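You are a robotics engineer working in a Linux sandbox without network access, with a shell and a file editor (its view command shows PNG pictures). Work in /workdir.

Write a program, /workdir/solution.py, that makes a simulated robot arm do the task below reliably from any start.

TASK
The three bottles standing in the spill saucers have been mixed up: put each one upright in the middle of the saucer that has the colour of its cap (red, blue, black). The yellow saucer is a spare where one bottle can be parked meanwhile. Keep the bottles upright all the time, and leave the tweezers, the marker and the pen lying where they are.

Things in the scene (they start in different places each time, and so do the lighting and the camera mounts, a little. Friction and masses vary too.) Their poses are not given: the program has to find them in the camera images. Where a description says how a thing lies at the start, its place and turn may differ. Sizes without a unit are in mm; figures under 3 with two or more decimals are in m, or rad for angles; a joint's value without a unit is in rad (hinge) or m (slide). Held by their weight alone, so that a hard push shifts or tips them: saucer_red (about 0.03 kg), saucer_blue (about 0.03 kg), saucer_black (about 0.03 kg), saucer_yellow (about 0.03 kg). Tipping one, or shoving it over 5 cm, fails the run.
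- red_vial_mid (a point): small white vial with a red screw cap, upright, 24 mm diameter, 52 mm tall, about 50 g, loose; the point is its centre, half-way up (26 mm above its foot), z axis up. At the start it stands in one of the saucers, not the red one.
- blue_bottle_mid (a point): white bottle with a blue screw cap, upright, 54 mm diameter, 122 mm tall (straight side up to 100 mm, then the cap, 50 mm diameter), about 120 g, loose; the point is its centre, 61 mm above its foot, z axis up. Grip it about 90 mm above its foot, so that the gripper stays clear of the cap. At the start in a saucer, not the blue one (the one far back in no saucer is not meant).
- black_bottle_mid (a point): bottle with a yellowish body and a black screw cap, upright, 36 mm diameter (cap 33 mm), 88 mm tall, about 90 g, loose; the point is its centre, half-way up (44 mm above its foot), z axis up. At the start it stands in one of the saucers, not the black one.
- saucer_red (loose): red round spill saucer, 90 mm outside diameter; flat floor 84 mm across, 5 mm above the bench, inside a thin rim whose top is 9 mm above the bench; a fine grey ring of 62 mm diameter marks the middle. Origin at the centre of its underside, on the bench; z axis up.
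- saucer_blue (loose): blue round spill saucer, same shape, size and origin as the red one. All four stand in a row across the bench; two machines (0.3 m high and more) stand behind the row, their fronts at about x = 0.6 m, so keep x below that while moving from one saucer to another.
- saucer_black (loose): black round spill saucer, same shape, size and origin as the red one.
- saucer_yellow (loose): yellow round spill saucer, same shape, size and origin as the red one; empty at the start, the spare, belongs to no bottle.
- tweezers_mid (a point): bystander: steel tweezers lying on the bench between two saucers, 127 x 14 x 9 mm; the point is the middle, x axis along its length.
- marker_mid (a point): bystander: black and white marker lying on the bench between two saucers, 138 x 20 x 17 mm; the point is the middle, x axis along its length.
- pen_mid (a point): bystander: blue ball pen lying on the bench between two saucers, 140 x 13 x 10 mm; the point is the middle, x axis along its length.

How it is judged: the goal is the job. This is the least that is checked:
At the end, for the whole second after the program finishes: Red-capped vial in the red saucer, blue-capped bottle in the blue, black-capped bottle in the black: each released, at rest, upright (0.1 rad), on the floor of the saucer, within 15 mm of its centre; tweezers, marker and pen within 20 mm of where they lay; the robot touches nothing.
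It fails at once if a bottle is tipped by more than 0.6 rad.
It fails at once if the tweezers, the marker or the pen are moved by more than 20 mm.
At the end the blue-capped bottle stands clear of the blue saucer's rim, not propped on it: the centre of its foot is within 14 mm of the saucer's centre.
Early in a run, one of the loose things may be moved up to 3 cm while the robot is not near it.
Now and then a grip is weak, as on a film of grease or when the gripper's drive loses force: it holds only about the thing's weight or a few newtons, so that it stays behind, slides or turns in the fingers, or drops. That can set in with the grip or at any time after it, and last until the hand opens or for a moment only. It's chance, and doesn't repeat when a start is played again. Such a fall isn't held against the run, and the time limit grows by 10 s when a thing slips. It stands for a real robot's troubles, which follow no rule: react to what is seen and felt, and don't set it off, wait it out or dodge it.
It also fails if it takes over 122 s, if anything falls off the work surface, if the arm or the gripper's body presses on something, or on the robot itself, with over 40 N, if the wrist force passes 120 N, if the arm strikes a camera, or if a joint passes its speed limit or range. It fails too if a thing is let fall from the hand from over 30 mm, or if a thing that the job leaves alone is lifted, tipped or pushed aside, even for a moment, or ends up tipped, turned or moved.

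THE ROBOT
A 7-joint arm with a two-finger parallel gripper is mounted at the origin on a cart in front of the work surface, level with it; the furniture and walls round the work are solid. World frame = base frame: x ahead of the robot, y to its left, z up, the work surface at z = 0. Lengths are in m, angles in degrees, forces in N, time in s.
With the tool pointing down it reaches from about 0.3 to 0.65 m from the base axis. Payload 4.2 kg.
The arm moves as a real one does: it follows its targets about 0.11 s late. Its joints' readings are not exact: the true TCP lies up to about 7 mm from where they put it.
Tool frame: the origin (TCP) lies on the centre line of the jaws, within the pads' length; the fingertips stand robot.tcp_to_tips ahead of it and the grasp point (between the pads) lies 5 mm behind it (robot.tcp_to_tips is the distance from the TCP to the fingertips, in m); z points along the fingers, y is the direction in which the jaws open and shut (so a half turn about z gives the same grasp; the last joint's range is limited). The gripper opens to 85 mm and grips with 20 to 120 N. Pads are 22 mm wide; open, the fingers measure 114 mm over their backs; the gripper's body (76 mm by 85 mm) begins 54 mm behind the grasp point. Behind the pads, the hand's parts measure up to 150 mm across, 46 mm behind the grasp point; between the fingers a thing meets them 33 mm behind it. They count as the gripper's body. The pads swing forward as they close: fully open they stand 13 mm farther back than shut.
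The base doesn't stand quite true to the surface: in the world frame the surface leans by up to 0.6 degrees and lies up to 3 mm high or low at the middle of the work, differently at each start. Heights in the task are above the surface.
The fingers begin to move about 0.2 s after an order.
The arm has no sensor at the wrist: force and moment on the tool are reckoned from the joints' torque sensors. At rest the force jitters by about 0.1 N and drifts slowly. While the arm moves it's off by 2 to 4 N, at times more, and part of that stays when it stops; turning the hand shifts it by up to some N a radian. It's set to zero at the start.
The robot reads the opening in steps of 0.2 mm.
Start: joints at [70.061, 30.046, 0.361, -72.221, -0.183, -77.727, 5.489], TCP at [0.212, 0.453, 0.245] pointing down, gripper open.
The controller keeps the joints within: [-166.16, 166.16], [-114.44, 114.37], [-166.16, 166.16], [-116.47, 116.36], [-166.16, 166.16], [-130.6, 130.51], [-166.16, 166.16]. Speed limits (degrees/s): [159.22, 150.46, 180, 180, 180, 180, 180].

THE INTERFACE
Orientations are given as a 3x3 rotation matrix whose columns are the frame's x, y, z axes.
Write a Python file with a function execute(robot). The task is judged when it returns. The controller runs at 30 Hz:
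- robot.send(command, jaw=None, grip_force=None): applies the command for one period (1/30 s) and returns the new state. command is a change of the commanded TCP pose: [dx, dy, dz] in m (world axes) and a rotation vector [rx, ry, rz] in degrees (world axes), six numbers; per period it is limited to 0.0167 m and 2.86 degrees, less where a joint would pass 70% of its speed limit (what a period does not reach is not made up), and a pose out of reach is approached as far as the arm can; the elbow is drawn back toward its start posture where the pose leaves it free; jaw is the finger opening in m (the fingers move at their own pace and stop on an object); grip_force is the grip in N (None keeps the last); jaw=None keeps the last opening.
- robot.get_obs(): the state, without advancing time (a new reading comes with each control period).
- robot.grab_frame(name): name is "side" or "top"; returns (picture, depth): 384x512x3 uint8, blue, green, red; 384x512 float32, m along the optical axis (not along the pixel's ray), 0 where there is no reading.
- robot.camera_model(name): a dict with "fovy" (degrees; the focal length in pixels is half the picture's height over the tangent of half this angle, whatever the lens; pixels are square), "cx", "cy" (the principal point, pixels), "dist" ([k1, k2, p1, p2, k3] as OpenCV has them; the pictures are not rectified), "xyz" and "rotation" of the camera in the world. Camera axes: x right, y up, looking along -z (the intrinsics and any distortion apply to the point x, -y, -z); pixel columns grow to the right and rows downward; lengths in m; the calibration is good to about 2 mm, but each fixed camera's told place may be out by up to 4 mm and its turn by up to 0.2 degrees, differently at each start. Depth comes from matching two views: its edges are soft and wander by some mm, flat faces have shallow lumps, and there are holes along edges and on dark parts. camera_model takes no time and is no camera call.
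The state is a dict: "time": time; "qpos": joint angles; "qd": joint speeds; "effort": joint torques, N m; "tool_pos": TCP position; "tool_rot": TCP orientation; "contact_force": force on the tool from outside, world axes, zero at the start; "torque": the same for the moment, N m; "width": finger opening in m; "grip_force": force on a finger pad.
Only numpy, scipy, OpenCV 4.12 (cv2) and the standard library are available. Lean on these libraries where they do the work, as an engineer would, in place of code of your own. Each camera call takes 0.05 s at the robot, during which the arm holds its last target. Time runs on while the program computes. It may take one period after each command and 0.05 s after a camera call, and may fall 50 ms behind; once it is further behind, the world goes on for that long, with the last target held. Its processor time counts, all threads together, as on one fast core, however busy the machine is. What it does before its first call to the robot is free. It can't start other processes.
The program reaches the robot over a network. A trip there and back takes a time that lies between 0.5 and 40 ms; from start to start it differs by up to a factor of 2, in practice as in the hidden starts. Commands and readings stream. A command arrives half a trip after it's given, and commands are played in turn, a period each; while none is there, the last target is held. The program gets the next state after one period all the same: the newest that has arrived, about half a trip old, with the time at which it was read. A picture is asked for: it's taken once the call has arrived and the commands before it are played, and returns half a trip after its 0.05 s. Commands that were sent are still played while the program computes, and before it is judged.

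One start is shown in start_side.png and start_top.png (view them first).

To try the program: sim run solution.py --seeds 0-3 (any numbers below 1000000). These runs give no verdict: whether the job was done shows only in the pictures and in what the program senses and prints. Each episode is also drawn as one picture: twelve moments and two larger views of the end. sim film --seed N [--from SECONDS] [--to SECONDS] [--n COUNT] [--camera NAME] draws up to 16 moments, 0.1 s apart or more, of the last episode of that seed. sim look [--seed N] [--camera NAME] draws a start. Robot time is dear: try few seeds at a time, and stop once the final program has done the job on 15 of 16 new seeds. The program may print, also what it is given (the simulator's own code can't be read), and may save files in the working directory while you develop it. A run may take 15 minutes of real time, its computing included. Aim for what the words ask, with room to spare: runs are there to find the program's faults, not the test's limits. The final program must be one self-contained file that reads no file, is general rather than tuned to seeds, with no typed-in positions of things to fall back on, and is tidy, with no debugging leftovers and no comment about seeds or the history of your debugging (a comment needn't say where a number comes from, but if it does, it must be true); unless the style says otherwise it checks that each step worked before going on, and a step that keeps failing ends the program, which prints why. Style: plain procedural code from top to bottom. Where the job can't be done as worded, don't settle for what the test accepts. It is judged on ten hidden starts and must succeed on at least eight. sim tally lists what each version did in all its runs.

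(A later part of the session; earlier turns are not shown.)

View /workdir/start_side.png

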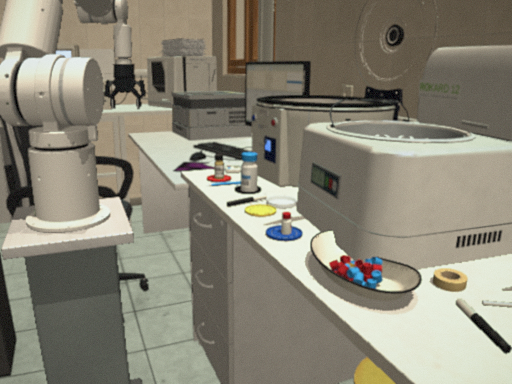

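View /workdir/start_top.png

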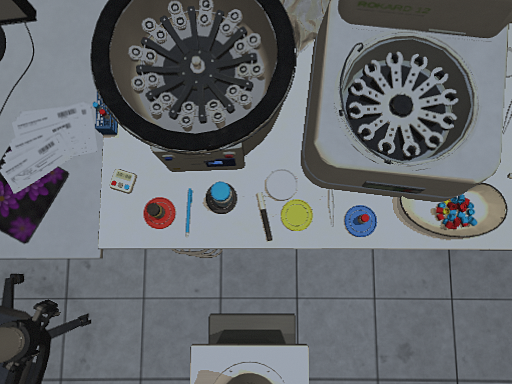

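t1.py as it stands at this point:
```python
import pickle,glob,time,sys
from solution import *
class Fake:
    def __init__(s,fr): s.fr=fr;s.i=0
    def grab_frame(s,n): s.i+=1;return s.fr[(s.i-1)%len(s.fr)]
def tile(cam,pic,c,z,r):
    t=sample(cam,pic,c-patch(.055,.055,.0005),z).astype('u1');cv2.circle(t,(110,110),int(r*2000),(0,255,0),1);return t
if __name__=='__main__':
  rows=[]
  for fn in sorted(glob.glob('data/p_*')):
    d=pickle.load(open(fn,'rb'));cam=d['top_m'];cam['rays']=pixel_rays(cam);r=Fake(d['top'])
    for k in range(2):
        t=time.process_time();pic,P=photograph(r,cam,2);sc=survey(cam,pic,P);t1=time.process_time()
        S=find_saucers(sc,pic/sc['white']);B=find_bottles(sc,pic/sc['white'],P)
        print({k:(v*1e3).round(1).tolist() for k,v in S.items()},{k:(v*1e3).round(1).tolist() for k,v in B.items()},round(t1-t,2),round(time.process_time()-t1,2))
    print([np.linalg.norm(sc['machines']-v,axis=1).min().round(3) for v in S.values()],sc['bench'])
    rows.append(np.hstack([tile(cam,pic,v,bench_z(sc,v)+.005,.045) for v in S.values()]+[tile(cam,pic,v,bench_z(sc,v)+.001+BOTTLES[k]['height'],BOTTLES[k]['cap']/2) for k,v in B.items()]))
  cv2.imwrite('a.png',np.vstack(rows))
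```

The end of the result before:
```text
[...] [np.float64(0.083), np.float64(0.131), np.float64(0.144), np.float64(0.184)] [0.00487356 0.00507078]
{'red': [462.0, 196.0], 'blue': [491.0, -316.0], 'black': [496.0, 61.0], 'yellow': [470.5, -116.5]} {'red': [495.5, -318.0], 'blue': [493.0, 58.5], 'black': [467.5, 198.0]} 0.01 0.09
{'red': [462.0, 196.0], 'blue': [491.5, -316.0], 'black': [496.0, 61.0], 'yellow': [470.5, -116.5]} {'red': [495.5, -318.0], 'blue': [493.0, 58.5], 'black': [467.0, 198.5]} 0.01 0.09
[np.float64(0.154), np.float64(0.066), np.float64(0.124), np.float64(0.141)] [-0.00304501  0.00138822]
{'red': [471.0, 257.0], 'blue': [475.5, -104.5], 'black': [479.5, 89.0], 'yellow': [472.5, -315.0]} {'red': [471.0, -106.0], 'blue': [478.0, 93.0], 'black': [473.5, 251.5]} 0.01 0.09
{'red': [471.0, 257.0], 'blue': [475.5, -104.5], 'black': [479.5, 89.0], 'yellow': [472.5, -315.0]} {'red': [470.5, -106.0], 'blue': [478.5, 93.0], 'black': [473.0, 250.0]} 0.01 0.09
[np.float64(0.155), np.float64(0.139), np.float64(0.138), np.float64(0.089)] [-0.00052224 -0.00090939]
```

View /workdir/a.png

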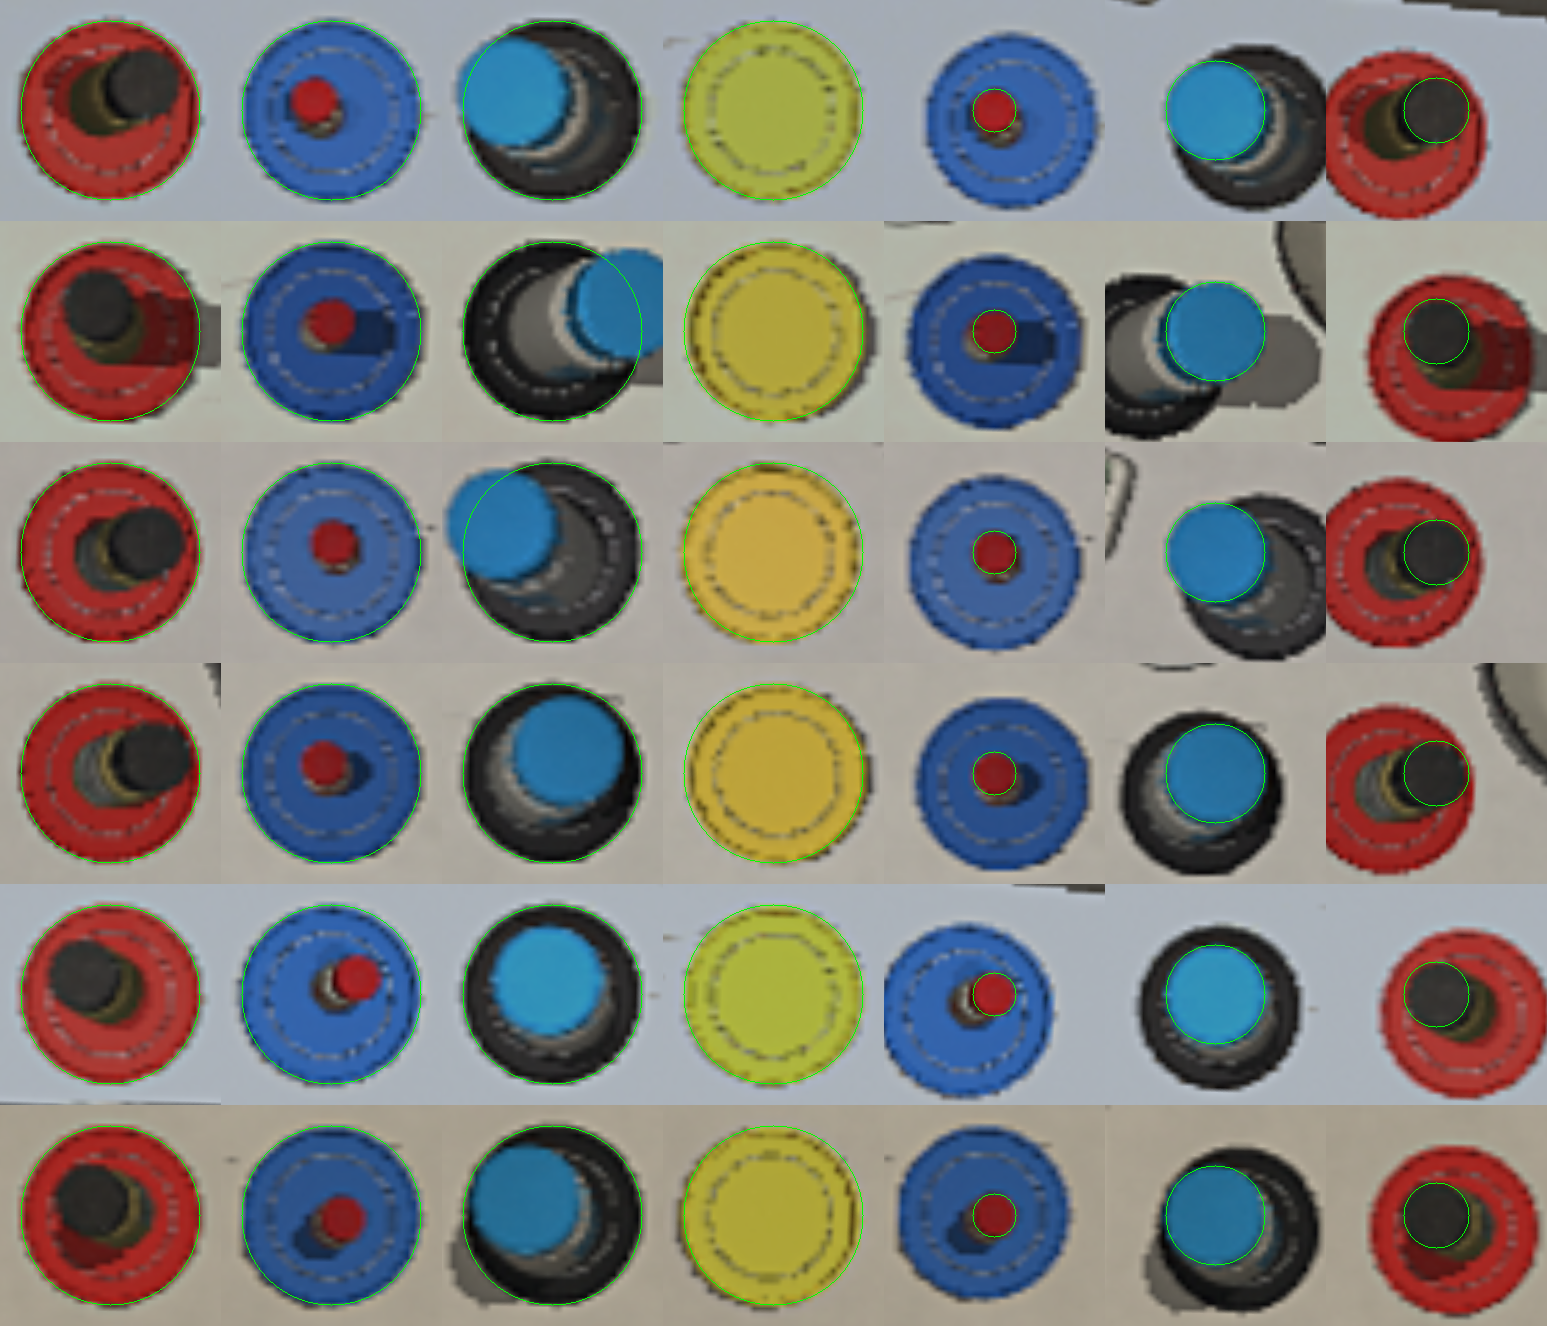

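```bash
cd /workdir; cat >> solution.py <<'E'


def find_fingertips(camera, picture, background, expected, opening):
    """Where the leading edge of the two dark fingertips is seen, or None."""
    step, reach = 0.0005, 0.016
    cells = patch(0.007, 0.042, step)
    across = np.abs(cells[..., 1]) - opening / 2
    template = np.float32(~((cells[..., 0] < 0) & (across > 0) & (across < 0.013)))
    template = cv2.GaussianBlur(template, (0, 0), 2)
    darkening = np.minimum(picture.max(-1) / np.maximum(background.max(-1), 1), 1)
    view = sample(camera, darkening, expected[:2] + patch(0.007 + reach, 0.042 + reach, step), expected[2])
    score = cv2.matchTemplate(view, template, cv2.TM_CCOEFF_NORMED)
    if score.max() < 0.65:
        return None
    return expected[:2] + best_cell(patch(reach, reach, step), score)


# ---------------------------------------------------------------- moving

def hold(arm, seconds):
    for _ in range(round(seconds * RATE)):
        state = arm["robot"].send(np.zeros(6))
    return state


def move(arm, position, rotation=None, jaw=None, speed=0.42, acceleration=1.6, stop=None):
    """Straight minimum-jerk move of the TCP's target. False if stop(state) cut it short."""
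    shift = np.asarray(position) - arm["position"]
    turn = np.zeros(3) if rotation is None else (rotation * arm["rotation"].inv()).as_rotvec(degrees=True)
    distance = np.linalg.norm(shift)
    duration = max(1.875 * distance / speed, np.sqrt(5.77 * distance / acceleration),
                   np.sqrt(np.linalg.norm(turn) / 25), 0.1)
    t = np.linspace(0, 1, int(np.ceil(duration * RATE)) + 1)
    done, pace = 0.0, 1.0
    for share in np.diff(t ** 3 * (10 - 15 * t + 6 * t * t)):
        state = arm["robot"].send(pace * share * np.r_[shift, turn], jaw)
        done += pace * share
        if pace < 1 or (stop and stop(state)):
            pace -= 0.003 / max(share * distance, 1e-6)
            if pace <= 0:
                break
    arm["position"] = arm["position"] + done * shift
    arm["rotation"] = Rotation.from_rotvec(done * turn, degrees=True) * arm["rotation"]
    return pace == 1


def move_to_height(arm, z, **options):
    return move(arm, np.r_[arm["position"][:2], z], **options)


def settle(arm):
    """Let the arm catch up, and make up for any part of a move that the controller left out."""
    position, rotation = arm["position"], arm["rotation"]
    for _ in range(3):
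        state = hold(arm, 0.2)
        reached = Rotation.from_matrix(state["tool_rot"])
        if np.linalg.norm(state["tool_pos"] - position) < 0.004 and (reached * rotation.inv()).magnitude() < 0.015:
            return
        state = hold(arm, 0.2)
        arm["position"], arm["rotation"] = state["tool_pos"], Rotation.from_matrix(state["tool_rot"])
        move(arm, position, rotation)
    raise RuntimeError(f"the arm does not reach {np.round(position, 3)}")


def pushed_up(arm, newtons):
    """A stop condition: the upward force on the hand has grown by this much from now."""
    before = arm["robot"].get_obs()["contact_force"][2]
    return lambda state: state["contact_force"][2] - before > newtons


def touch_down(arm, expected_z):
    """Lower until something pushes back, slowly near the expected height. The TCP's height then, or None."""
    forces = [arm["robot"].get_obs()["contact_force"][2]]
    while arm["position"][2] > expected_z - 0.013:
        speed = np.interp(arm["position"][2] - expected_z, [0.004, 0.010], [0.005, 0.014])
        step = np.array([0, 0, -speed / RATE])
        state = arm["robot"].send(np.r_[step, 0, 0, 0])
        arm["position"] = arm["position"] + step
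        if state["contact_force"][2] > np.median(forces[-20:]) + 5:
            back = np.array([0, 0, state["tool_pos"][2] - arm["position"][2]])
            arm["robot"].send(np.r_[back, 0, 0, 0])
            arm["position"] = arm["position"] + back
            return state["tool_pos"][2]
        forces.append(state["contact_force"][2])
    return None


def move_jaws(arm, opening):
    """Open or close gently, and return the opening at which the fingers come to rest."""
    robot = arm["robot"]
    start = robot.get_obs()["width"]
    for jaw in np.linspace(start, opening, int(abs(opening - start) / 0.07 * RATE) + 2):
        robot.send(np.zeros(6), jaw, GRIP_FORCE)
    width = hold(arm, 0.2)["width"]
    for _ in range(10):
        before, width = width, hold(arm, 0.1)["width"]
        if abs(width - before) < 0.0005:
            break
    return width


# ---------------------------------------------------------------- matching the arm to the camera

def measure_height_offset(arm, scene, saucer):
    """The arm's height reading less the camera's, from a touch on an empty saucer's floor."""
    expected = bench_z(scene, saucer) + SAUCER_FLOOR + arm["robot"].tcp_to_tips
    move(arm, np.r_[saucer, TRAVEL_Z], hand_rotations(scene, [saucer], scene["bottles"])[0], jaw=0.0)
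    move_to_height(arm, expected + 0.018)
    settle(arm)
    touched = touch_down(arm, expected)
    move_to_height(arm, TRAVEL_Z)
    if touched is None:
        raise RuntimeError("the spare saucer's floor was not felt where it was seen")
    return touched - expected


def measure_level_offset(arm, scene, background, side):
    """Tilt the fingertips into view over one half of the row. Returns (y, x offset, y offset)."""
    camera, opening = scene["camera"], 0.036
    spots = np.array([0.5, side * 0.21]) + patch(0.05, 0.13, CELL)
    brightness = np.minimum(sample(camera, background, spots, TRAVEL_Z).max(-1) / scene["white"].max(), 1)
    merit = cv2.blur(brightness, (45, 19))[12:-12, 25:-25]
    spots = spots[12:-12, 25:-25]
    for _ in range(3):
        spot = best_cell(spots, merit)
        sight = np.r_[spot, TRAVEL_Z] - camera["xyz"]
        pitch, roll = np.arctan2(sight[:2], -sight[2])
        move(arm, np.r_[spot - [0.015, 0], TRAVEL_Z], Rotation.from_euler("yx", [-pitch - 0.38, roll]) * DOWN, opening)
        settle(arm)
        picture, _ = photograph(arm["robot"], camera, 2)
        state = arm["robot"].get_obs()
        edge = state["tool_pos"] + state["tool_rot"] @ [0.011, 0, arm["robot"].tcp_to_tips - 0.002]
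        seen = find_fingertips(camera, picture, background, edge - [0, 0, scene["height_offset"]], opening)
        if seen is not None:
            return np.r_[seen[1], edge[:2] - seen]
        merit[np.abs(spots[..., 1] - spot[1]) < 0.04] = 0
    raise RuntimeError("the fingertips were not found in the top camera's picture")


def tcp_for(scene, xy, height):
    """The TCP reading that puts the grasp point at a height above a place on the bench."""
    right, left = scene["level_offsets"]
    offset = right[1:] + (left[1:] - right[1:]) * (xy[1] - right[0]) / (left[0] - right[0])
    return np.r_[xy + offset, bench_z(scene, xy) + scene["height_offset"] + height - GRASP_TO_TCP]


# ---------------------------------------------------------------- planning

def distance_to_segment(points, start, end):
    along = end - start
    share = np.clip((points - start) @ along / max(along @ along, 1e-9), 0, 1)
    return np.linalg.norm(points - start - np.multiply.outer(share, along), axis=-1)


def hand_clearance(scene, xy, rotation, others):
    """Least level distance from the hand's body and knuckles to the machines and the other bottles."""
    axes = rotation.as_matrix()[:2]
    body, knuckles = xy - 0.07 * axes[:, 2], xy - 0.046 * axes[:, 2]
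    points = np.vstack([scene["machines"], *others.values()])
    radii = np.r_[np.zeros(len(scene["machines"])), [BOTTLES[colour]["diameter"] / 2 for colour in others]]
    to_body = np.linalg.norm(points - body, axis=1) - 0.042
    to_knuckles = distance_to_segment(points, knuckles - 0.057 * axes[:, 1], knuckles + 0.057 * axes[:, 1]) - 0.021
    return np.min(np.minimum(to_body, to_knuckles) - radii)


def hand_rotations(scene, places, others):
    """The hand's rotation at each place: straight down, unless it must turn or lean back to have room.

    The lean is about the jaws' axis and the same at all places, so a held bottle stays upright.
    """
    options = []
    for lean in (0, 12):
        rotations = [Rotation.from_euler("yz", [-lean, yaw], degrees=True) * DOWN
                     for yaw in (0, 15, -15, 30, -30, 50, -50)]
        room = np.minimum([[hand_clearance(scene, xy, r, others) for r in rotations] for xy in places], 0.014)
        options.append((room.max(axis=1).min(), [rotations[i] for i in room.argmax(axis=1)]))
    return max(options, key=lambda option: option[0])[1]


def saucer_under(scene, xy):
    return next((colour for colour, centre in scene["saucers"].items()
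                 if np.linalg.norm(xy - centre) < SAUCER_RADIUS), None)


def other_bottles(bottles, colour):
    return {other: xy for other, xy in bottles.items() if other != colour}


def highest_obstacle(start, end, others):
    tops = [SAUCER_FLOOR + BOTTLES[colour]["height"] for colour, xy in others.items()
            if distance_to_segment(xy, start, end) < 0.058 + BOTTLES[colour]["diameter"] / 2]
    return max([BYSTANDER_HEIGHT, *tops])


def plan(saucers, bottles):
    """The list of (bottle, saucer) moves that does the job with the least carrying, and its cost."""
    def free(saucer, colour):
        return all(np.linalg.norm(xy - saucers[saucer]) > 0.075 for xy in other_bottles(bottles, colour).values())

    wrong = [colour for colour, xy in bottles.items() if np.linalg.norm(xy - saucers[colour]) > CENTRED]
    if not wrong:
        return [], 0.0
    moves = [(colour, colour) for colour in wrong if free(colour, colour)]
    moves = moves or [(colour, SPARE) for colour in wrong
                      if free(SPARE, colour) and np.linalg.norm(bottles[colour] - saucers[SPARE]) > SAUCER_RADIUS]
    options = [(None, np.inf)]
    for colour, saucer in moves:
        start, end = bottles[colour], saucers[saucer]
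        rest, cost = plan(saucers, {**bottles, colour: end})
        if rest is not None:
            carrying = np.linalg.norm(end - start) * highest_obstacle(start, end, other_bottles(bottles, colour))
            options.append(([(colour, saucer), *rest], cost + carrying))
    return min(options, key=lambda option: option[1])


# ---------------------------------------------------------------- the job

def locate(scene, picture, points):
    """Update the places of saucers and bottles. Returns the names of those that were not seen."""
    image = picture / scene["white"]
    scene["saucers"], scene["bottles"] = find_saucers(scene, image), find_bottles(scene, image, points)
    return ([f"{colour} saucer" for colour in (*BOTTLES, SPARE) if colour not in scene["saucers"]]
            + [f"upright {colour}-capped bottle" for colour in BOTTLES if colour not in scene["bottles"]])


def look(arm, scene):
    """Draw the arm back out of the top camera's view of the row, and find everything anew."""
    for x, y in [(0.32, np.clip(arm["position"][1], -0.08, 0.3)), (0.27, 0.22), (0.2, 0.35)]:
        move(arm, [x, y, 0.22], DOWN)
        hold(arm, 0.1)
        missing = locate(scene, *photograph(arm["robot"], scene["camera"]))
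        if not missing:
            return
    raise RuntimeError("cannot see the " + ", the ".join(missing))


def transfer(arm, scene, colour, saucer):
    """Carry a bottle to a saucer's middle and set it down, still gripped. Returns what went wrong, or None."""
    size, others = BOTTLES[colour], other_bottles(scene["bottles"], colour)
    start, end = scene["bottles"][colour], scene["saucers"][saucer]
    pick_rotation, place_rotation = hand_rotations(scene, [start, end], others)
    pick = tcp_for(scene, start, size["grip"] + (SAUCER_FLOOR if saucer_under(scene, start) else 0))
    place = tcp_for(scene, end, size["grip"] + SAUCER_FLOOR)
    lift = highest_obstacle(start, end, others) - SAUCER_FLOOR + 0.022

    move(arm, np.r_[pick[:2], TRAVEL_Z], pick_rotation, jaw=size["diameter"] + 0.031)
    settle(arm)
    if not move(arm, pick, speed=0.2, acceleration=0.6, stop=pushed_up(arm, 12)):
        return "the hand met something on its way down"
    settle(arm)
    width = move_jaws(arm, size["diameter"] - 0.012)
    if abs(width - size["diameter"]) > 0.004:
        return f"the fingers closed to {1000 * width:.1f} mm"

    def lost(state):
        return state["width"] < size["cap"] - 0.005

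    if not (move_to_height(arm, pick[2] + lift, stop=lost)
            and move(arm, place + [0, 0, lift], place_rotation, stop=lost)
            and move_to_height(arm, place[2] + 0.024, stop=lost)):
        return "it slipped out of the fingers"
    settle(arm)
    if touch_down(arm, place[2]) is None:
        return "the saucer's floor was not felt"
    return None


def sort_bottles(robot):
    state = robot.get_obs()
    arm = {"robot": robot, "position": state["tool_pos"], "rotation": Rotation.from_matrix(state["tool_rot"])}
    camera = robot.camera_model("top")
    camera["rays"] = pixel_rays(camera)
    background, points = photograph(robot, camera, 4)
    scene = survey(camera, background, points)
    if locate(scene, background, points):
        look(arm, scene)

    scene["height_offset"] = measure_height_offset(arm, scene, scene["saucers"][SPARE])
    sides = (1, -1) if arm["position"][1] > 0 else (-1, 1)
    scene["level_offsets"] = sorted((measure_level_offset(arm, scene, background, side) for side in sides),
                                    key=lambda offset: offset[0])

    tries = dict.fromkeys(BOTTLES, 0)
    while True:
        look(arm, scene)
        moves, _ = plan(scene["saucers"], scene["bottles"])
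        if moves is None:
            raise RuntimeError("no saucer is free for any of the misplaced bottles")
        if not moves:
            break
        colour, saucer = moves[0]
        tries[colour] += 1
        if tries[colour] > 5:
            raise RuntimeError(f"the {colour}-capped bottle is still not in place after five grips")
        if robot.get_obs()["time"] > TIME_LIMIT - 14:
            raise RuntimeError(f"no time is left to move the {colour}-capped bottle")
        trouble = transfer(arm, scene, colour, saucer)
        print(f"{robot.get_obs()['time']:.1f} s: {colour}-capped bottle to the {saucer} saucer: {trouble or 'set down'}")
        opening = BOTTLES[colour]["diameter"] + 0.031
        if move_jaws(arm, opening) < opening - 0.01:
            raise RuntimeError("the fingers do not open")
        move_to_height(arm, max(arm["position"][2], TRAVEL_Z))

    for colour, xy in scene["bottles"].items():
        print(f"The {colour}-capped bottle stands {1000 * np.linalg.norm(xy - scene['saucers'][colour]):.1f} mm "
              "from the middle of its saucer.")


def execute(robot):
    try:
        sort_bottles(robot)
    except RuntimeError as reason:
        print(f"Stopped: {reason}.")
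E
cat > wrap.py <<'E'

# ---- development logging
import pickle as _pk
_L={'obs':[],'looks':[],'tips':[],'ev':[],'side':[]}
class _R:
    def __init__(s,r): s.r=r;s.tcp_to_tips=r.tcp_to_tips;s.get_obs=r.get_obs;s.camera_model=r.camera_model;s.grab_frame=r.grab_frame
    def send(s,*a,**k):
        o=s.r.send(*a,**k);_L['obs'].append(o);return o
_ex,_loc,_ft,_td,_mj=execute,locate,find_fingertips,touch_down,move_jaws
def _mm(v): return None if v is None else np.round(np.asarray(v)*1e3,1).tolist()
def locate(sc,pic,P):
    r=_loc(sc,pic,P);_L['looks'].append((pic,P));_L['scene']=sc
    print('   look %.1f'%_G.get_obs()['time'],r,{k:_mm(v) for k,v in sc['saucers'].items()},{k:(saucer_under(sc,v),_mm(v-sc['saucers'].get(saucer_under(sc,v),0))) for k,v in sc['bottles'].items()});return r
def find_fingertips(c,p,b,e,o):
    r=_ft(c,p,b,e,o);_L['tips'].append((p,b,e,r));print('   tips',_mm(e),None if r is None else _mm(e[:2]-r));return r
def touch_down(a,z,*k,**kk):
    n=len(_L['obs']);r=_td(a,z,*k,**kk);o=_G.get_obs();print('   touch %.1f'%o['time'],None if r is None else _mm(r-z),'w',_mm(o['width']),'xyerr',_mm(o['tool_pos'][:2]-a['position'][:2]));return r
def move_jaws(a,w):
    r=_mj(a,w);o=_G.get_obs()
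    if r>w+.003: print('   grip %.1f'%o['time'],_mm(r),round(o['grip_force'],1),'err',_mm(o['tool_pos']-a['position']),o['contact_force'].round(1))
    return r
def execute(robot):
    global _G;_G=robot
    tag='%.5f'%robot.camera_model('top')['xyz'][0];print('   tag',tag);_L['side_m']=robot.camera_model('side')
    try: _ex(_R(robot))
    finally:
        _L['side'].append(robot.grab_frame('side'))
        _pk.dump(_L,open('/workdir/data/r_%s.pkl'%tag,'wb'))
E
cat solution.py wrap.py > dev.py; time sim run dev.py --seeds 0-1
```

```text
seed 0: ran (43.76 s, 0.5 s of it while the program computed)
  peaks (forces smoothed over 0.04 s; joint_speed as a share of its limit): {'wrist_N': 45.53, 'joint_speed': 0.54}
  printed:
       tag 0.37019
       look 0.3 [] {'red': [475.5, -371.0], 'blue': [492.5, 61.0], 'black': [479.0, -106.5], 'yellow': [490.5, 344.0]} {'red': ('blue', [1.0, 2.0]), 'blue': ('black', [1.0, 2.5]), 'black': ('red', [2.5, 1.0])}
       touch 5.1 0.1 w 0.0 xyerr [0.2, 0.3]
       tips [526.8, 234.4, 169.9] [-2.5, 5.0]
       tips [520.3, -270.3, 170.4] [2.5, 3.5]
       look 11.5 [] {'red': [475.5, -371.0], 'blue': [492.5, 61.0], 'black': [479.0, -106.5], 'yellow': [491.0, 344.0]} {'red': ('blue', [1.0, 2.0]), 'blue': ('black', [1.0, 2.5]), 'black': ('red', [2.0, 0.0])}
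       grip 15.0 49.9 45.2 err [0.4, -1.8, 0.3] [ 1.4 -1.4 37.2]
    15.0 s: blue-capped bottle to the yellow saucer: the fingers closed to 49.9 mm
       look 17.7 [] {'red': [475.5, -371.0], 'blue': [492.5, 61.0], 'black': [479.0, -106.5], 'yellow': [491.0, 344.0]} {'red': ('blue', [1.0, 2.0]), 'blue': ('black', [0.5, 0.0]), 'black': ('red', [2.0, 0.0])}
       grip 21.2 49.7 43.9 err [0.8, -1.5, 0.8] [ 1.2  1.3 44.9]
    21.2 s: blue-capped bottle to the yellow saucer: the fingers closed to 49.7 mm
       look 23.9 [] {'red': [475.5, -371.0], 'blue': [492.5, 61.0], 'black': [479.0, -106.5], 'yellow': [491.0, 344.0]} {'red': ('blue', [1.0, 2.0]), 'blue': ('black', [0.5, -2.5]), 'black': ('red', [2.0, 0.0])}
       grip 27.4 49.7 44.9 err [0.7, -1.4, 0.6] [ 0.2  1.6 41.7]
    27.4 s: blue-capped bottle to the yellow saucer: the fingers closed to 49.7 mm
       look 30.1 [] {'red': [475.5, -371.0], 'blue': [492.5, 61.0], 'black': [479.0, -106.5], 'yellow': [491.0, 344.0]} {'red': ('blue', [1.0, 2.0]), 'blue': ('black', [0.5, -5.0]), 'black': ('red', [2.0, 0.0])}
       grip 33.6 49.7 45.2 err [0.7, -1.4, 0.6] [ 0.5  3.  43.7]
    33.6 s: blue-capped bottle to the yellow saucer: the fingers closed to 49.7 mm
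       look 36.2 [] {'red': [475.5, -371.0], 'blue': [492.5, 61.0], 'black': [479.0, -106.5], 'yellow': [491.0, 344.0]} {'red': ('blue', [1.0, 2.0]), 'blue': ('black', [0.5, -7.5]), 'black': ('red', [2.0, 0.0])}
       grip 39.8 49.7 45.2 err [0.6, -1.5, 0.6] [ 0.6  3.1 42.4]
    39.8 s: blue-capped bottle to the yellow saucer: the fingers closed to 49.7 mm
       look 42.4 [] {'red': [475.5, -371.0], 'blue': [492.5, 61.0], 'black': [479.0, -106.5], 'yellow': [491.0, 344.0]} {'red': ('blue', [1.0, 2.0]), 'blue': ('black', [0.5, -10.0]), 'black': ('red', [2.0, 0.0])}
    Stopped: the blue-capped bottle is still not in place after five grips.
seed 1: ran (75.09 s, 0.54 s of it while the program computed)
  peaks (forces smoothed over 0.04 s; joint_speed as a share of its limit): {'wrist_N': 50.27, 'joint_speed': 0.48}
  printed:
       tag 0.38355
       look 0.3 [] {'red': [471.0, 257.0], 'blue': [475.5, -104.5], 'black': [479.5, 89.0], 'yellow': [472.5, -315.0]} {'red': ('blue', [-4.5, -1.5]), 'blue': ('black', [-1.0, 4.0]), 'black': ('red', [3.0, -5.5])}
       touch 6.5 3.4 w 0.0 xyerr [0.1, 0.2]
       tips [516.2, -277.7, 166.4] [9.5, 1.5]
       tips [519.5, 293.9, 166.2] [1.5, 1.0]
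       look 13.0 [] {'red': [471.0, 257.0], 'blue': [475.5, -104.5], 'black': [479.5, 89.0], 'yellow': [472.5, -315.5]} {'red': ('blue', [-4.5, -1.5]), 'blue': ('black', [-1.0, 4.0]), 'black': ('red', [2.0, -7.0])}
       grip 16.4 49.7 42.0 err [0.1, 0.3, 0.7] [-1.9  0.6 -0.6]
    16.4 s: blue-capped bottle to the yellow saucer: the fingers closed to 49.7 mm
       look 19.1 [] {'red': [471.0, 257.0], 'blue': [475.5, -104.5], 'black': [479.5, 89.0], 'yellow': [472.5, -315.5]} {'red': ('blue', [-4.5, -1.5]), 'blue': ('black', [-0.5, 3.5]), 'black': ('red', [2.0, -7.0])}
       grip 22.7 50.4 43.8 err [0.6, -1.0, -0.3] [-6.9  7.6 46.5]
       touch 28.2 0.7 w 49.7 xyerr [0.6, -1.1]
    28.2 s: blue-capped bottle to the yellow saucer: set down
       look 31.4 [] {'red': [471.0, 257.0], 'blue': [475.5, -104.5], 'black': [479.5, 89.0], 'yellow': [471.5, -312.0]} {'red': ('blue', [-4.5, -1.5]), 'blue': ('yellow', [2.5, -4.0]), 'black': ('red', [2.0, -7.0])}
       grip 35.5 33.5 49.5 err [0.8, -0.9, 0.1] [-3.6  0.6  0.3]
       touch 39.7 -0.3 w 33.5 xyerr [0.8, -1.1]
    39.7 s: black-capped bottle to the black saucer: set down
       look 42.4 [] {'red': [471.0, 257.0], 'blue': [475.5, -104.5], 'black': [479.5, 89.0], 'yellow': [471.5, -312.0]} {'red': ('blue', [-4.5, -1.5]), 'blue': ('yellow', [2.5, -4.0]), 'black': ('black', [0.5, -2.0])}
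       grip 46.3 21.9 48.7 err [0.5, -0.4, -0.4] [-4.3  1.9 20.2]
       touch 51.9 0.1 w 21.9 xyerr [0.8, -1.0]
    51.9 s: red-capped bottle to the red saucer: set down
       look 54.6 [] {'red': [471.0, 257.0], 'blue': [475.5, -104.5], 'black': [479.5, 89.0], 'yellow': [471.5, -312.0]} {'red': ('red', [0.0, -1.0]), 'blue': ('yellow', [2.5, -4.0]), 'black': ('black', [-1.0, -1.0])}
       grip 59.5 49.5 52.3 err [0.9, -1.3, 0.6] [-0.4  0.6  8.5]
    59.5 s: blue-capped bottle to the blue saucer: the fingers closed to 49.5 mm
       look 62.7 [] {'red': [471.0, 257.0], 'blue': [475.5, -104.5], 'black': [479.5, 89.0], 'yellow': [471.5, -312.0]} {'red': ('red', [0.0, -0.5]), 'blue': ('yellow', [3.0, -4.5]), 'black': ('black', [0.5, -2.0])}
       grip 67.3 50.2 56.6 err [-1.2, 0.1, -1.4] [-3.5 -0.1 -0.2]
       touch 71.1 2.0 w 49.5 xyerr [-0.2, 0.1]
    71.1 s: blue-capped bottle to the blue saucer: set down
       look 73.7 [] {'red': [471.0, 257.0], 'blue': [475.0, -104.5], 'black': [479.5, 89.0], 'yellow': [472.5, -315.5]} {'red': ('red', [0.0, -1.0]), 'blue': ('blue', [4.5, -1.5]), 'black': ('black', [-1.5, -1.0])}
    The red-capped bottle stands 1.0 mm from the middle of its saucer.
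    The blue-capped bottle stands 4.7 mm from the middle of its saucer.
    The black-capped bottle stands 1.8 mm from the middle of its saucer.
seed 0 drawn, picture: /workdir/pics/film_10_0.png
seed 1 drawn, picture: /workdir/pics/film_10_1.png
2 run

real	1m23.131s
user	0m0.023s
sys	0m0.004s
```

```bash
cd /workdir; cat > tr.py <<'E'
import pickle,sys,numpy as np
L=pickle.load(open('data/r_%s.pkl'%sys.argv[1],'rb'));a,b=map(float,sys.argv[2:4]);st=int(sys.argv[4]) if len(sys.argv)>4 else 1
for o in L['obs'][::st]:
    if a<=o['time']<=b: print('%.2f'%o['time'],(o['tool_pos']*1e3).round(1),'w %.1f g %.1f'%(o['width']*1e3,o['grip_force']),o['contact_force'].round(1),o['torque'].round(2))
E
python3 tr.py 0.37019 14.1 15.6 2; echo; python3 tr.py 0.38355 21.8 23.6 2; echo;python3 tr.py 0.38355 27.9 29.2 2; echo; python3 tr.py 0.38355 45.5 47 2; sim film --seed 1 --from 21.5 --to 24 --n 6 --camera side
```

View /workdir/pics/film_10_1.png

```text
14.16 [ 481.4 -101.7   97.6] w 85.0 g 0.0 [ 2.  -2.1  0.2] [-0.34 -0.34 -0.12]
14.22 [ 481.2 -102.3   97.6] w 85.0 g 0.0 [ 1.7 -2.   0.5] [-0.32 -0.3  -0.1 ]
14.29 [ 481.1 -102.5   97.6] w 85.0 g 0.0 [ 1.9 -2.1  0.1] [-0.37 -0.32 -0.11]
14.36 [ 481.  -102.6   97.6] w 81.2 g 0.0 [ 1.8 -2.3 -0. ] [-0.38 -0.33 -0.12]
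14.43 [ 481.  -102.5   97.6] w 76.6 g 0.0 [ 1.9 -2.6  0. ] [-0.43 -0.34 -0.11]
14.49 [ 481.  -102.6   97.6] w 72.0 g 0.0 [ 2.1 -2.6  0.1] [-0.44 -0.37 -0.13]
14.56 [ 481.  -102.6   97.6] w 67.5 g 0.0 [ 1.7 -2.8  0.1] [-0.47 -0.31 -0.12]
14.62 [ 481.  -102.7   97.6] w 62.9 g 0.0 [ 1.9 -2.9 -0.2] [-0.5  -0.33 -0.12]
14.69 [ 480.9 -102.5   97.6] w 58.4 g 0.0 [ 2.1 -2.4 -0.5] [-0.43 -0.36 -0.13]
14.76 [ 481.1 -102.    97.6] w 54.0 g 0.0 [ 2.3 -2.9 -0.9] [-0.53 -0.37 -0.14]
14.82 [ 481.3 -101.8   97.8] w 50.2 g 42.4 [ 0.7 -4.1 36.8] [-0.68  0.12 -0.11]
14.89 [ 481.2 -101.9   97.9] w 49.9 g 45.3 [ 1.8  0.9 37.4] [ 0.62 -0.22 -0.15]
14.96 [ 481.2 -101.8   97.9] w 49.9 g 45.2 [ 1.5 -1.1 37.1] [ 0.13 -0.14 -0.14]
15.03 [ 481.2 -101.8   97.9] w 49.9 g 45.2 [ 1.4 -1.4 37.2] [ 0.1  -0.12 -0.14]
15.09 [ 481.2 -101.8   97.9] w 49.9 g 45.2 [ 1.3 -1.4 37.2] [ 0.1  -0.12 -0.14]
15.16 [ 481.2 -101.8   97.9] w 49.9 g 45.2 [ 1.3 -1.4 37.1] [ 0.09 -0.11 -0.13]
15.22 [ 481.2 -101.8   97.8] w 49.9 g 45.2 [ 1.3 -1.4 37.3] [ 0.1  -0.11 -0.14]
15.29 [ 481.1 -101.8   97.7] w 51.5 g 5.4 [ 3.  -4.3  2.9] [-0.86 -0.6  -0.19]
15.36 [ 481.1 -101.8   97.7] w 55.9 g 0.0 [ 3.3 -3.5 -0.6] [-0.62 -0.55 -0.19]
15.43 [ 481.  -101.8   97.7] w 60.4 g 0.0 [ 3.1 -3.5 -0.8] [-0.63 -0.52 -0.18]
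15.49 [ 481.1 -101.8   97.7] w 64.8 g 0.0 [ 2.8 -3.5 -0.9] [-0.64 -0.47 -0.17]
15.56 [ 481.1 -101.7   97.7] w 69.1 g 0.0 [ 2.9 -3.7 -0.8] [-0.66 -0.5  -0.18]

21.85 [484.2  92.1  95.5] w 85.0 g 0.0 [-2.4  1.   1.1] [-0.   -0.03  0.02]
21.92 [484.1  92.2  95.4] w 85.0 g 0.0 [-3.   0.5  1.2] [-0.02 -0.02 -0.03]
21.98 [484.1  92.4  95.3] w 85.0 g 0.0 [-3.3  0.1 -0.1] [-0.    0.1  -0.08]
22.05 [484.   92.5  95.2] w 81.2 g 0.0 [-2.7  0.1  0.1] [-0.01  0.05 -0.06]
22.12 [483.9  92.7  95.2] w 76.6 g 0.0 [-2.6  0.2  0.2] [ 0.    0.03 -0.04]
22.18 [483.8  92.8  95.1] w 72.0 g 0.0 [-2.6  0.5  0.4] [ 0.    0.03 -0.03]
22.25 [483.8  92.9  95. ] w 67.5 g 0.0 [-2.3 -0.1  0.6] [-0.02 -0.01 -0.07]
22.32 [483.7  93.   95. ] w 62.9 g 0.0 [-2.4 -0.2  0.7] [-0.02 -0.   -0.06]
22.38 [483.6  93.1  94.9] w 58.4 g 0.0 [-2.2 -0.   0.9] [-0.02 -0.02 -0.04]
22.45 [483.6  93.2  94.8] w 54.0 g 0.0 [-2.5  0.1  0.8] [ 0.   -0.01 -0.06]
22.52 [483.9  92.9  95. ] w 50.4 g 45.1 [-5.4  3.6 41.2] [ 0.65  0.75 -0.02]
22.58 [483.9  92.7  95. ] w 50.4 g 43.8 [-6.8  7.3 46.5] [1.38 0.88 0.02]
22.65 [483.9  92.7  95. ] w 50.4 g 43.8 [-6.9  7.6 46.5] [1.41 0.88 0.02]
22.72 [483.9  92.7  95. ] w 50.4 g 43.8 [-6.9  7.6 46.5] [1.4  0.88 0.02]
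22.78 [483.9  92.7  95. ] w 50.4 g 43.8 [-6.9  7.6 46.7] [1.39 0.88 0.02]
22.85 [483.9  92.7  95. ] w 50.2 g 44.3 [-6.8  6.3 43.2] [1.13 0.86 0.04]
22.92 [483.7  93.1  95.9] w 49.7 g 52.0 [-1.1  2.1 -1.5] [ 0.06 -0.13  0.08]
22.98 [479.8  92.9 100.8] w 49.7 g 51.9 [-3.1 -0.4 -3.8] [ 0.    0.18 -0.08]
23.05 [478.4  93.2 112.8] w 49.7 g 51.9 [-2.7  1.5 -3.6] [0.06 0.17 0.07]
23.12 [479.8  93.6 129.8] w 49.7 g 51.9 [-2.7 -0.7 -2.7] [ 0.01  0.18 -0.12]
23.18 [481.8  94.  147. ] w 49.7 g 51.9 [-2.8  1.9 -0.7] [0.07 0.12 0.09]
23.25 [483.5  94.5 159.8] w 49.7 g 51.9 [-2.  -0.3  0. ] [ 0.01  0.08 -0.08]
23.32 [484.   94.2 166.1] w 49.7 g 51.9 [-2.9 -0.2 -0.9] [ 0.02  0.14 -0.09]
23.38 [483.6  93.6 167.5] w 49.7 g 51.9 [-2.2  0.5 -2.3] [ 0.03  0.16 -0.01]
23.45 [483.1  92.9 167.6] w 49.7 g 51.9 [-1.8  2.  -1.7] [0.08 0.1  0.09]
23.52 [483.2  91.2 167.6] w 49.7 g 51.9 [-2.   1.8 -1.8] [0.09 0.11 0.06]
23.58 [483.8  88.1 167.6] w 49.7 g 51.9 [-2.2  2.4 -0.9] [0.09 0.04 0.09]

27.92 [ 483.2 -315.    97.6] w 49.7 g 51.9 [-2.3  1.2 -0.8] [0.02 0.02 0.04]
27.98 [ 483.2 -315.    97.2] w 49.7 g 51.9 [-2.3  1.4 -0.4] [0.02 0.   0.07]
28.05 [ 483.2 -315.    96.9] w 49.7 g 51.9 [-1.5  0.6 -0.2] [-0.01 -0.04 -0.  ]
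28.12 [ 483.2 -315.    96.6] w 49.7 g 51.9 [-1.7  0.8 -0.3] [ 0.   -0.01  0.03]
28.18 [ 483.2 -315.    96.3] w 49.7 g 52.7 [-2.3  2.   7.1] [0.25 0.2  0.03]
28.25 [ 483.2 -315.1   96.2] w 49.7 g 53.3 [-2.6  2.6  9.8] [0.44 0.28 0.03]
28.32 [ 483.2 -315.1   96.3] w 49.7 g 53.4 [-2.6  2.8 11.2] [0.49 0.35 0.03]
28.38 [ 483.2 -315.1   96.2] w 49.7 g 53.7 [-2.9  2.5 12.8] [ 0.55  0.41 -0.01]
28.45 [ 483.3 -315.2   96.2] w 49.7 g 53.8 [-3.2  2.6 13.7] [ 0.57  0.44 -0.02]
28.52 [ 483.2 -315.    96. ] w 53.6 g 0.1 [-1.2  0.6  0.3] [ 0.04 -0.    0.01]
28.58 [ 483.1 -314.8   95.9] w 57.9 g 0.0 [-1.7  0.3 -0. ] [ 0.01  0.03 -0.02]
28.65 [ 483.1 -314.7   95.8] w 62.5 g 0.0 [-1.9  0.3 -0.1] [ 0.01  0.06 -0.02]
28.72 [ 483.  -314.7   95.7] w 66.8 g 0.0 [-1.8  0.9 -0.4] [0.05 0.08 0.02]
28.78 [ 482.9 -315.    95.7] w 71.1 g 0.0 [-1.4  0.  -0.2] [ 0.    0.04 -0.03]
28.85 [ 482.9 -315.    95.7] w 75.7 g 0.0 [-1.9  0.4 -0.5] [ 0.02  0.08 -0.  ]
28.92 [ 482.9 -314.8   95.6] w 80.0 g 0.0 [-1.6  0.8 -0.9] [0.04 0.11 0.02]
28.98 [ 482.9 -314.7   95.5] w 84.4 g 0.0 [-1.3  0.8 -0.6] [0.03 0.09 0.03]
29.05 [ 482.9 -314.7   95.4] w 85.0 g 0.0 [-1.1  1.1 -0.6] [0.04 0.06 0.07]
29.12 [ 482.9 -314.6   95.4] w 85.0 g 0.0 [-0.8  1.8 -0.7] [0.06 0.07 0.1 ]
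29.18 [ 482.8 -314.9   95.4] w 85.0 g 0.0 [-1.2  1.7 -0.3] [0.05 0.07 0.11]

45.56 [ 478.8 -105.6   35.6] w 54.9 g 0.0 [-1.5  0.3  0.9] [-0.01 -0.03 -0.  ]
45.62 [ 478.8 -105.5   35.5] w 51.1 g 0.0 [-2.3 -0.1  0.5] [-0.01  0.01 -0.05]
45.69 [ 478.7 -105.5   35.4] w 46.5 g 0.0 [-2.1 -0.3  0.6] [-0.02  0.   -0.08]
45.76 [ 478.7 -105.3   35.3] w 42.0 g 0.0 [-2.1 -0.9  0.3] [-0.04  0.01 -0.13]
45.83 [ 478.7 -105.2   35.2] w 37.4 g 0.0 [-1.9 -0.9  0.5] [-0.04 -0.   -0.12]
45.89 [ 478.6 -105.2   35.1] w 32.8 g 0.0 [-2.8 -0.5  0.4] [-0.04  0.02 -0.1 ]
45.96 [ 478.6 -105.1   35.1] w 28.5 g 0.0 [-2.9  0.1  1.1] [-0.03 -0.02 -0.05]
46.02 [ 478.5 -105.    35. ] w 23.9 g 0.0 [-3.3 -0.2  0.5] [-0.01  0.03 -0.1 ]
46.09 [ 478.6 -105.    35. ] w 21.9 g 48.4 [-4.7  2.  18.2] [ 0.37  0.33 -0.03]
46.16 [ 478.6 -105.1   35. ] w 21.9 g 48.5 [-4.1  3.  18.7] [ 0.61  0.27 -0.05]
46.23 [ 478.6 -105.1   35. ] w 21.9 g 48.5 [-3.9  3.  18.4] [ 0.63  0.23 -0.07]
46.29 [ 478.6 -105.1   35. ] w 21.9 g 48.7 [-4.3  1.9 20.2] [ 0.35  0.26 -0.05]
46.36 [ 478.6 -105.    35. ] w 21.9 g 49.0 [-5.  -1.1 24.9] [-0.21  0.45 -0.06]
46.42 [ 478.6 -105.    35. ] w 21.9 g 49.2 [-4.9  0.9 26.9] [ 0.18  0.46 -0.06]
46.49 [ 478.9 -105.    35.7] w 21.9 g 48.9 [-2.2 -0.3 -1.1] [-0.03 -0.04 -0.09]
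46.56 [ 474.9 -104.3   40.5] w 21.9 g 48.9 [-2.7 -0.5 -3.4] [ 0.    0.16 -0.09]
46.62 [ 471.8 -103.6   52.6] w 21.9 g 48.9 [-3.7 -0.  -3.4] [ 0.03  0.22 -0.08]
46.69 [ 472.8 -103.3   71.9] w 21.9 g 48.9 [-2.   0.6 -2.3] [ 0.02  0.12 -0.01]
46.76 [ 475.2 -103.3   94.6] w 21.9 g 49.0 [-1.4  1.9 -1.5] [0.07 0.1  0.12]
46.83 [ 477.6 -103.6  116. ] w 21.9 g 49.0 [-2.5  0.4 -1.5] [ 0.06  0.23 -0.04]
46.89 [ 479.2 -103.9  132.1] w 21.9 g 49.0 [-2.3  0.   0.4] [ 0.02  0.12 -0.06]
46.96 [ 479.9 -104.2  140.9] w 21.9 g 49.0 [-2.2  0.9  0.1] [0.04 0.12 0.  ]
picture: /workdir/pics/part_0_1.png
```

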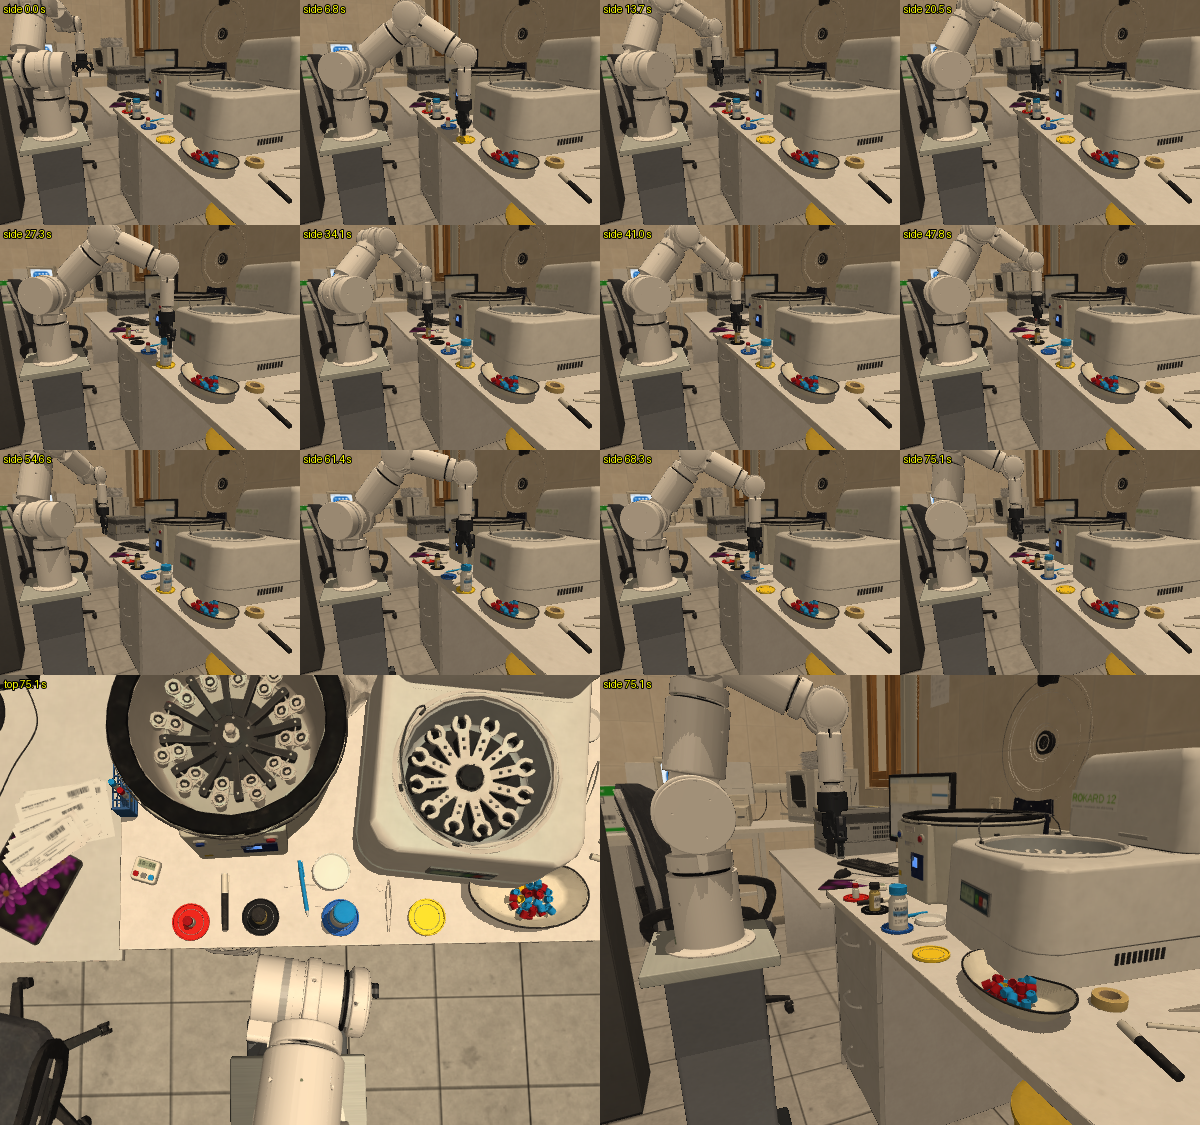

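```bash
cd /workdir; cat > t2.py <<'E'
from t1 import *
rows=[];tips=[]
for a in sys.argv[1:]:
  tag,*idx=a.split(':');L=pickle.load(open('data/r_%s.pkl'%tag,'rb'));sc=L['scene'];cam=sc['camera']
  for p,b,e,r in L['tips']:
    t=sample(cam,p,(e[:2] if r is None else r)-patch(.055,.055,.0005),e[2]).astype('u1')
    for s in (-1,1): cv2.rectangle(t,(110+s*36,110),(110+s*62,124),(0,255,0))
    tips.append(t)
  for i in idx:
    pic,P=L['looks'][int(i)];print(locate(sc,pic,P));S,B=sc['saucers'],sc['bottles']
    print({k:(v*1e3).round(1).tolist() for k,v in S.items()},{k:(v*1e3).round(1).tolist() for k,v in B.items()})
    rows.append([tile(cam,pic,v,bench_z(sc,v)+.005,.045) for v in S.values()]+[tile(cam,pic,v,bench_z(sc,v)+.001+BOTTLES[k]['height'],BOTTLES[k]['cap']/2) for k,v in B.items()])
rows+=[tips[i:i+7] for i in range(0,len(tips),7)]
cv2.imwrite('a.png',np.vstack([np.hstack(r+[0*r[0]]*(7-len(r))) for r in rows]))
E
python3 t2.py 0.38355:3:4:5:-1 0.37019
```

View /workdir/a.png

```text
[]
{'red': [471.0, 257.0], 'blue': [475.5, -104.5], 'black': [479.5, 89.0], 'yellow': [471.5, -312.0]} {'red': [471.0, -106.0], 'blue': [474.0, -316.0], 'black': [473.0, 250.0]}
[]
{'red': [471.0, 257.0], 'blue': [475.5, -104.5], 'black': [479.5, 89.0], 'yellow': [471.5, -312.0]} {'red': [471.0, -106.0], 'blue': [474.0, -316.0], 'black': [480.0, 87.0]}
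[]
{'red': [471.0, 257.0], 'blue': [475.5, -104.5], 'black': [479.5, 89.0], 'yellow': [471.5, -312.0]} {'red': [471.0, 256.0], 'blue': [474.0, -316.0], 'black': [478.5, 88.0]}
[]
{'red': [471.0, 257.0], 'blue': [475.0, -104.5], 'black': [479.5, 89.0], 'yellow': [472.5, -315.5]} {'red': [471.0, 256.0], 'blue': [479.5, -106.0], 'black': [478.0, 88.0]}
```

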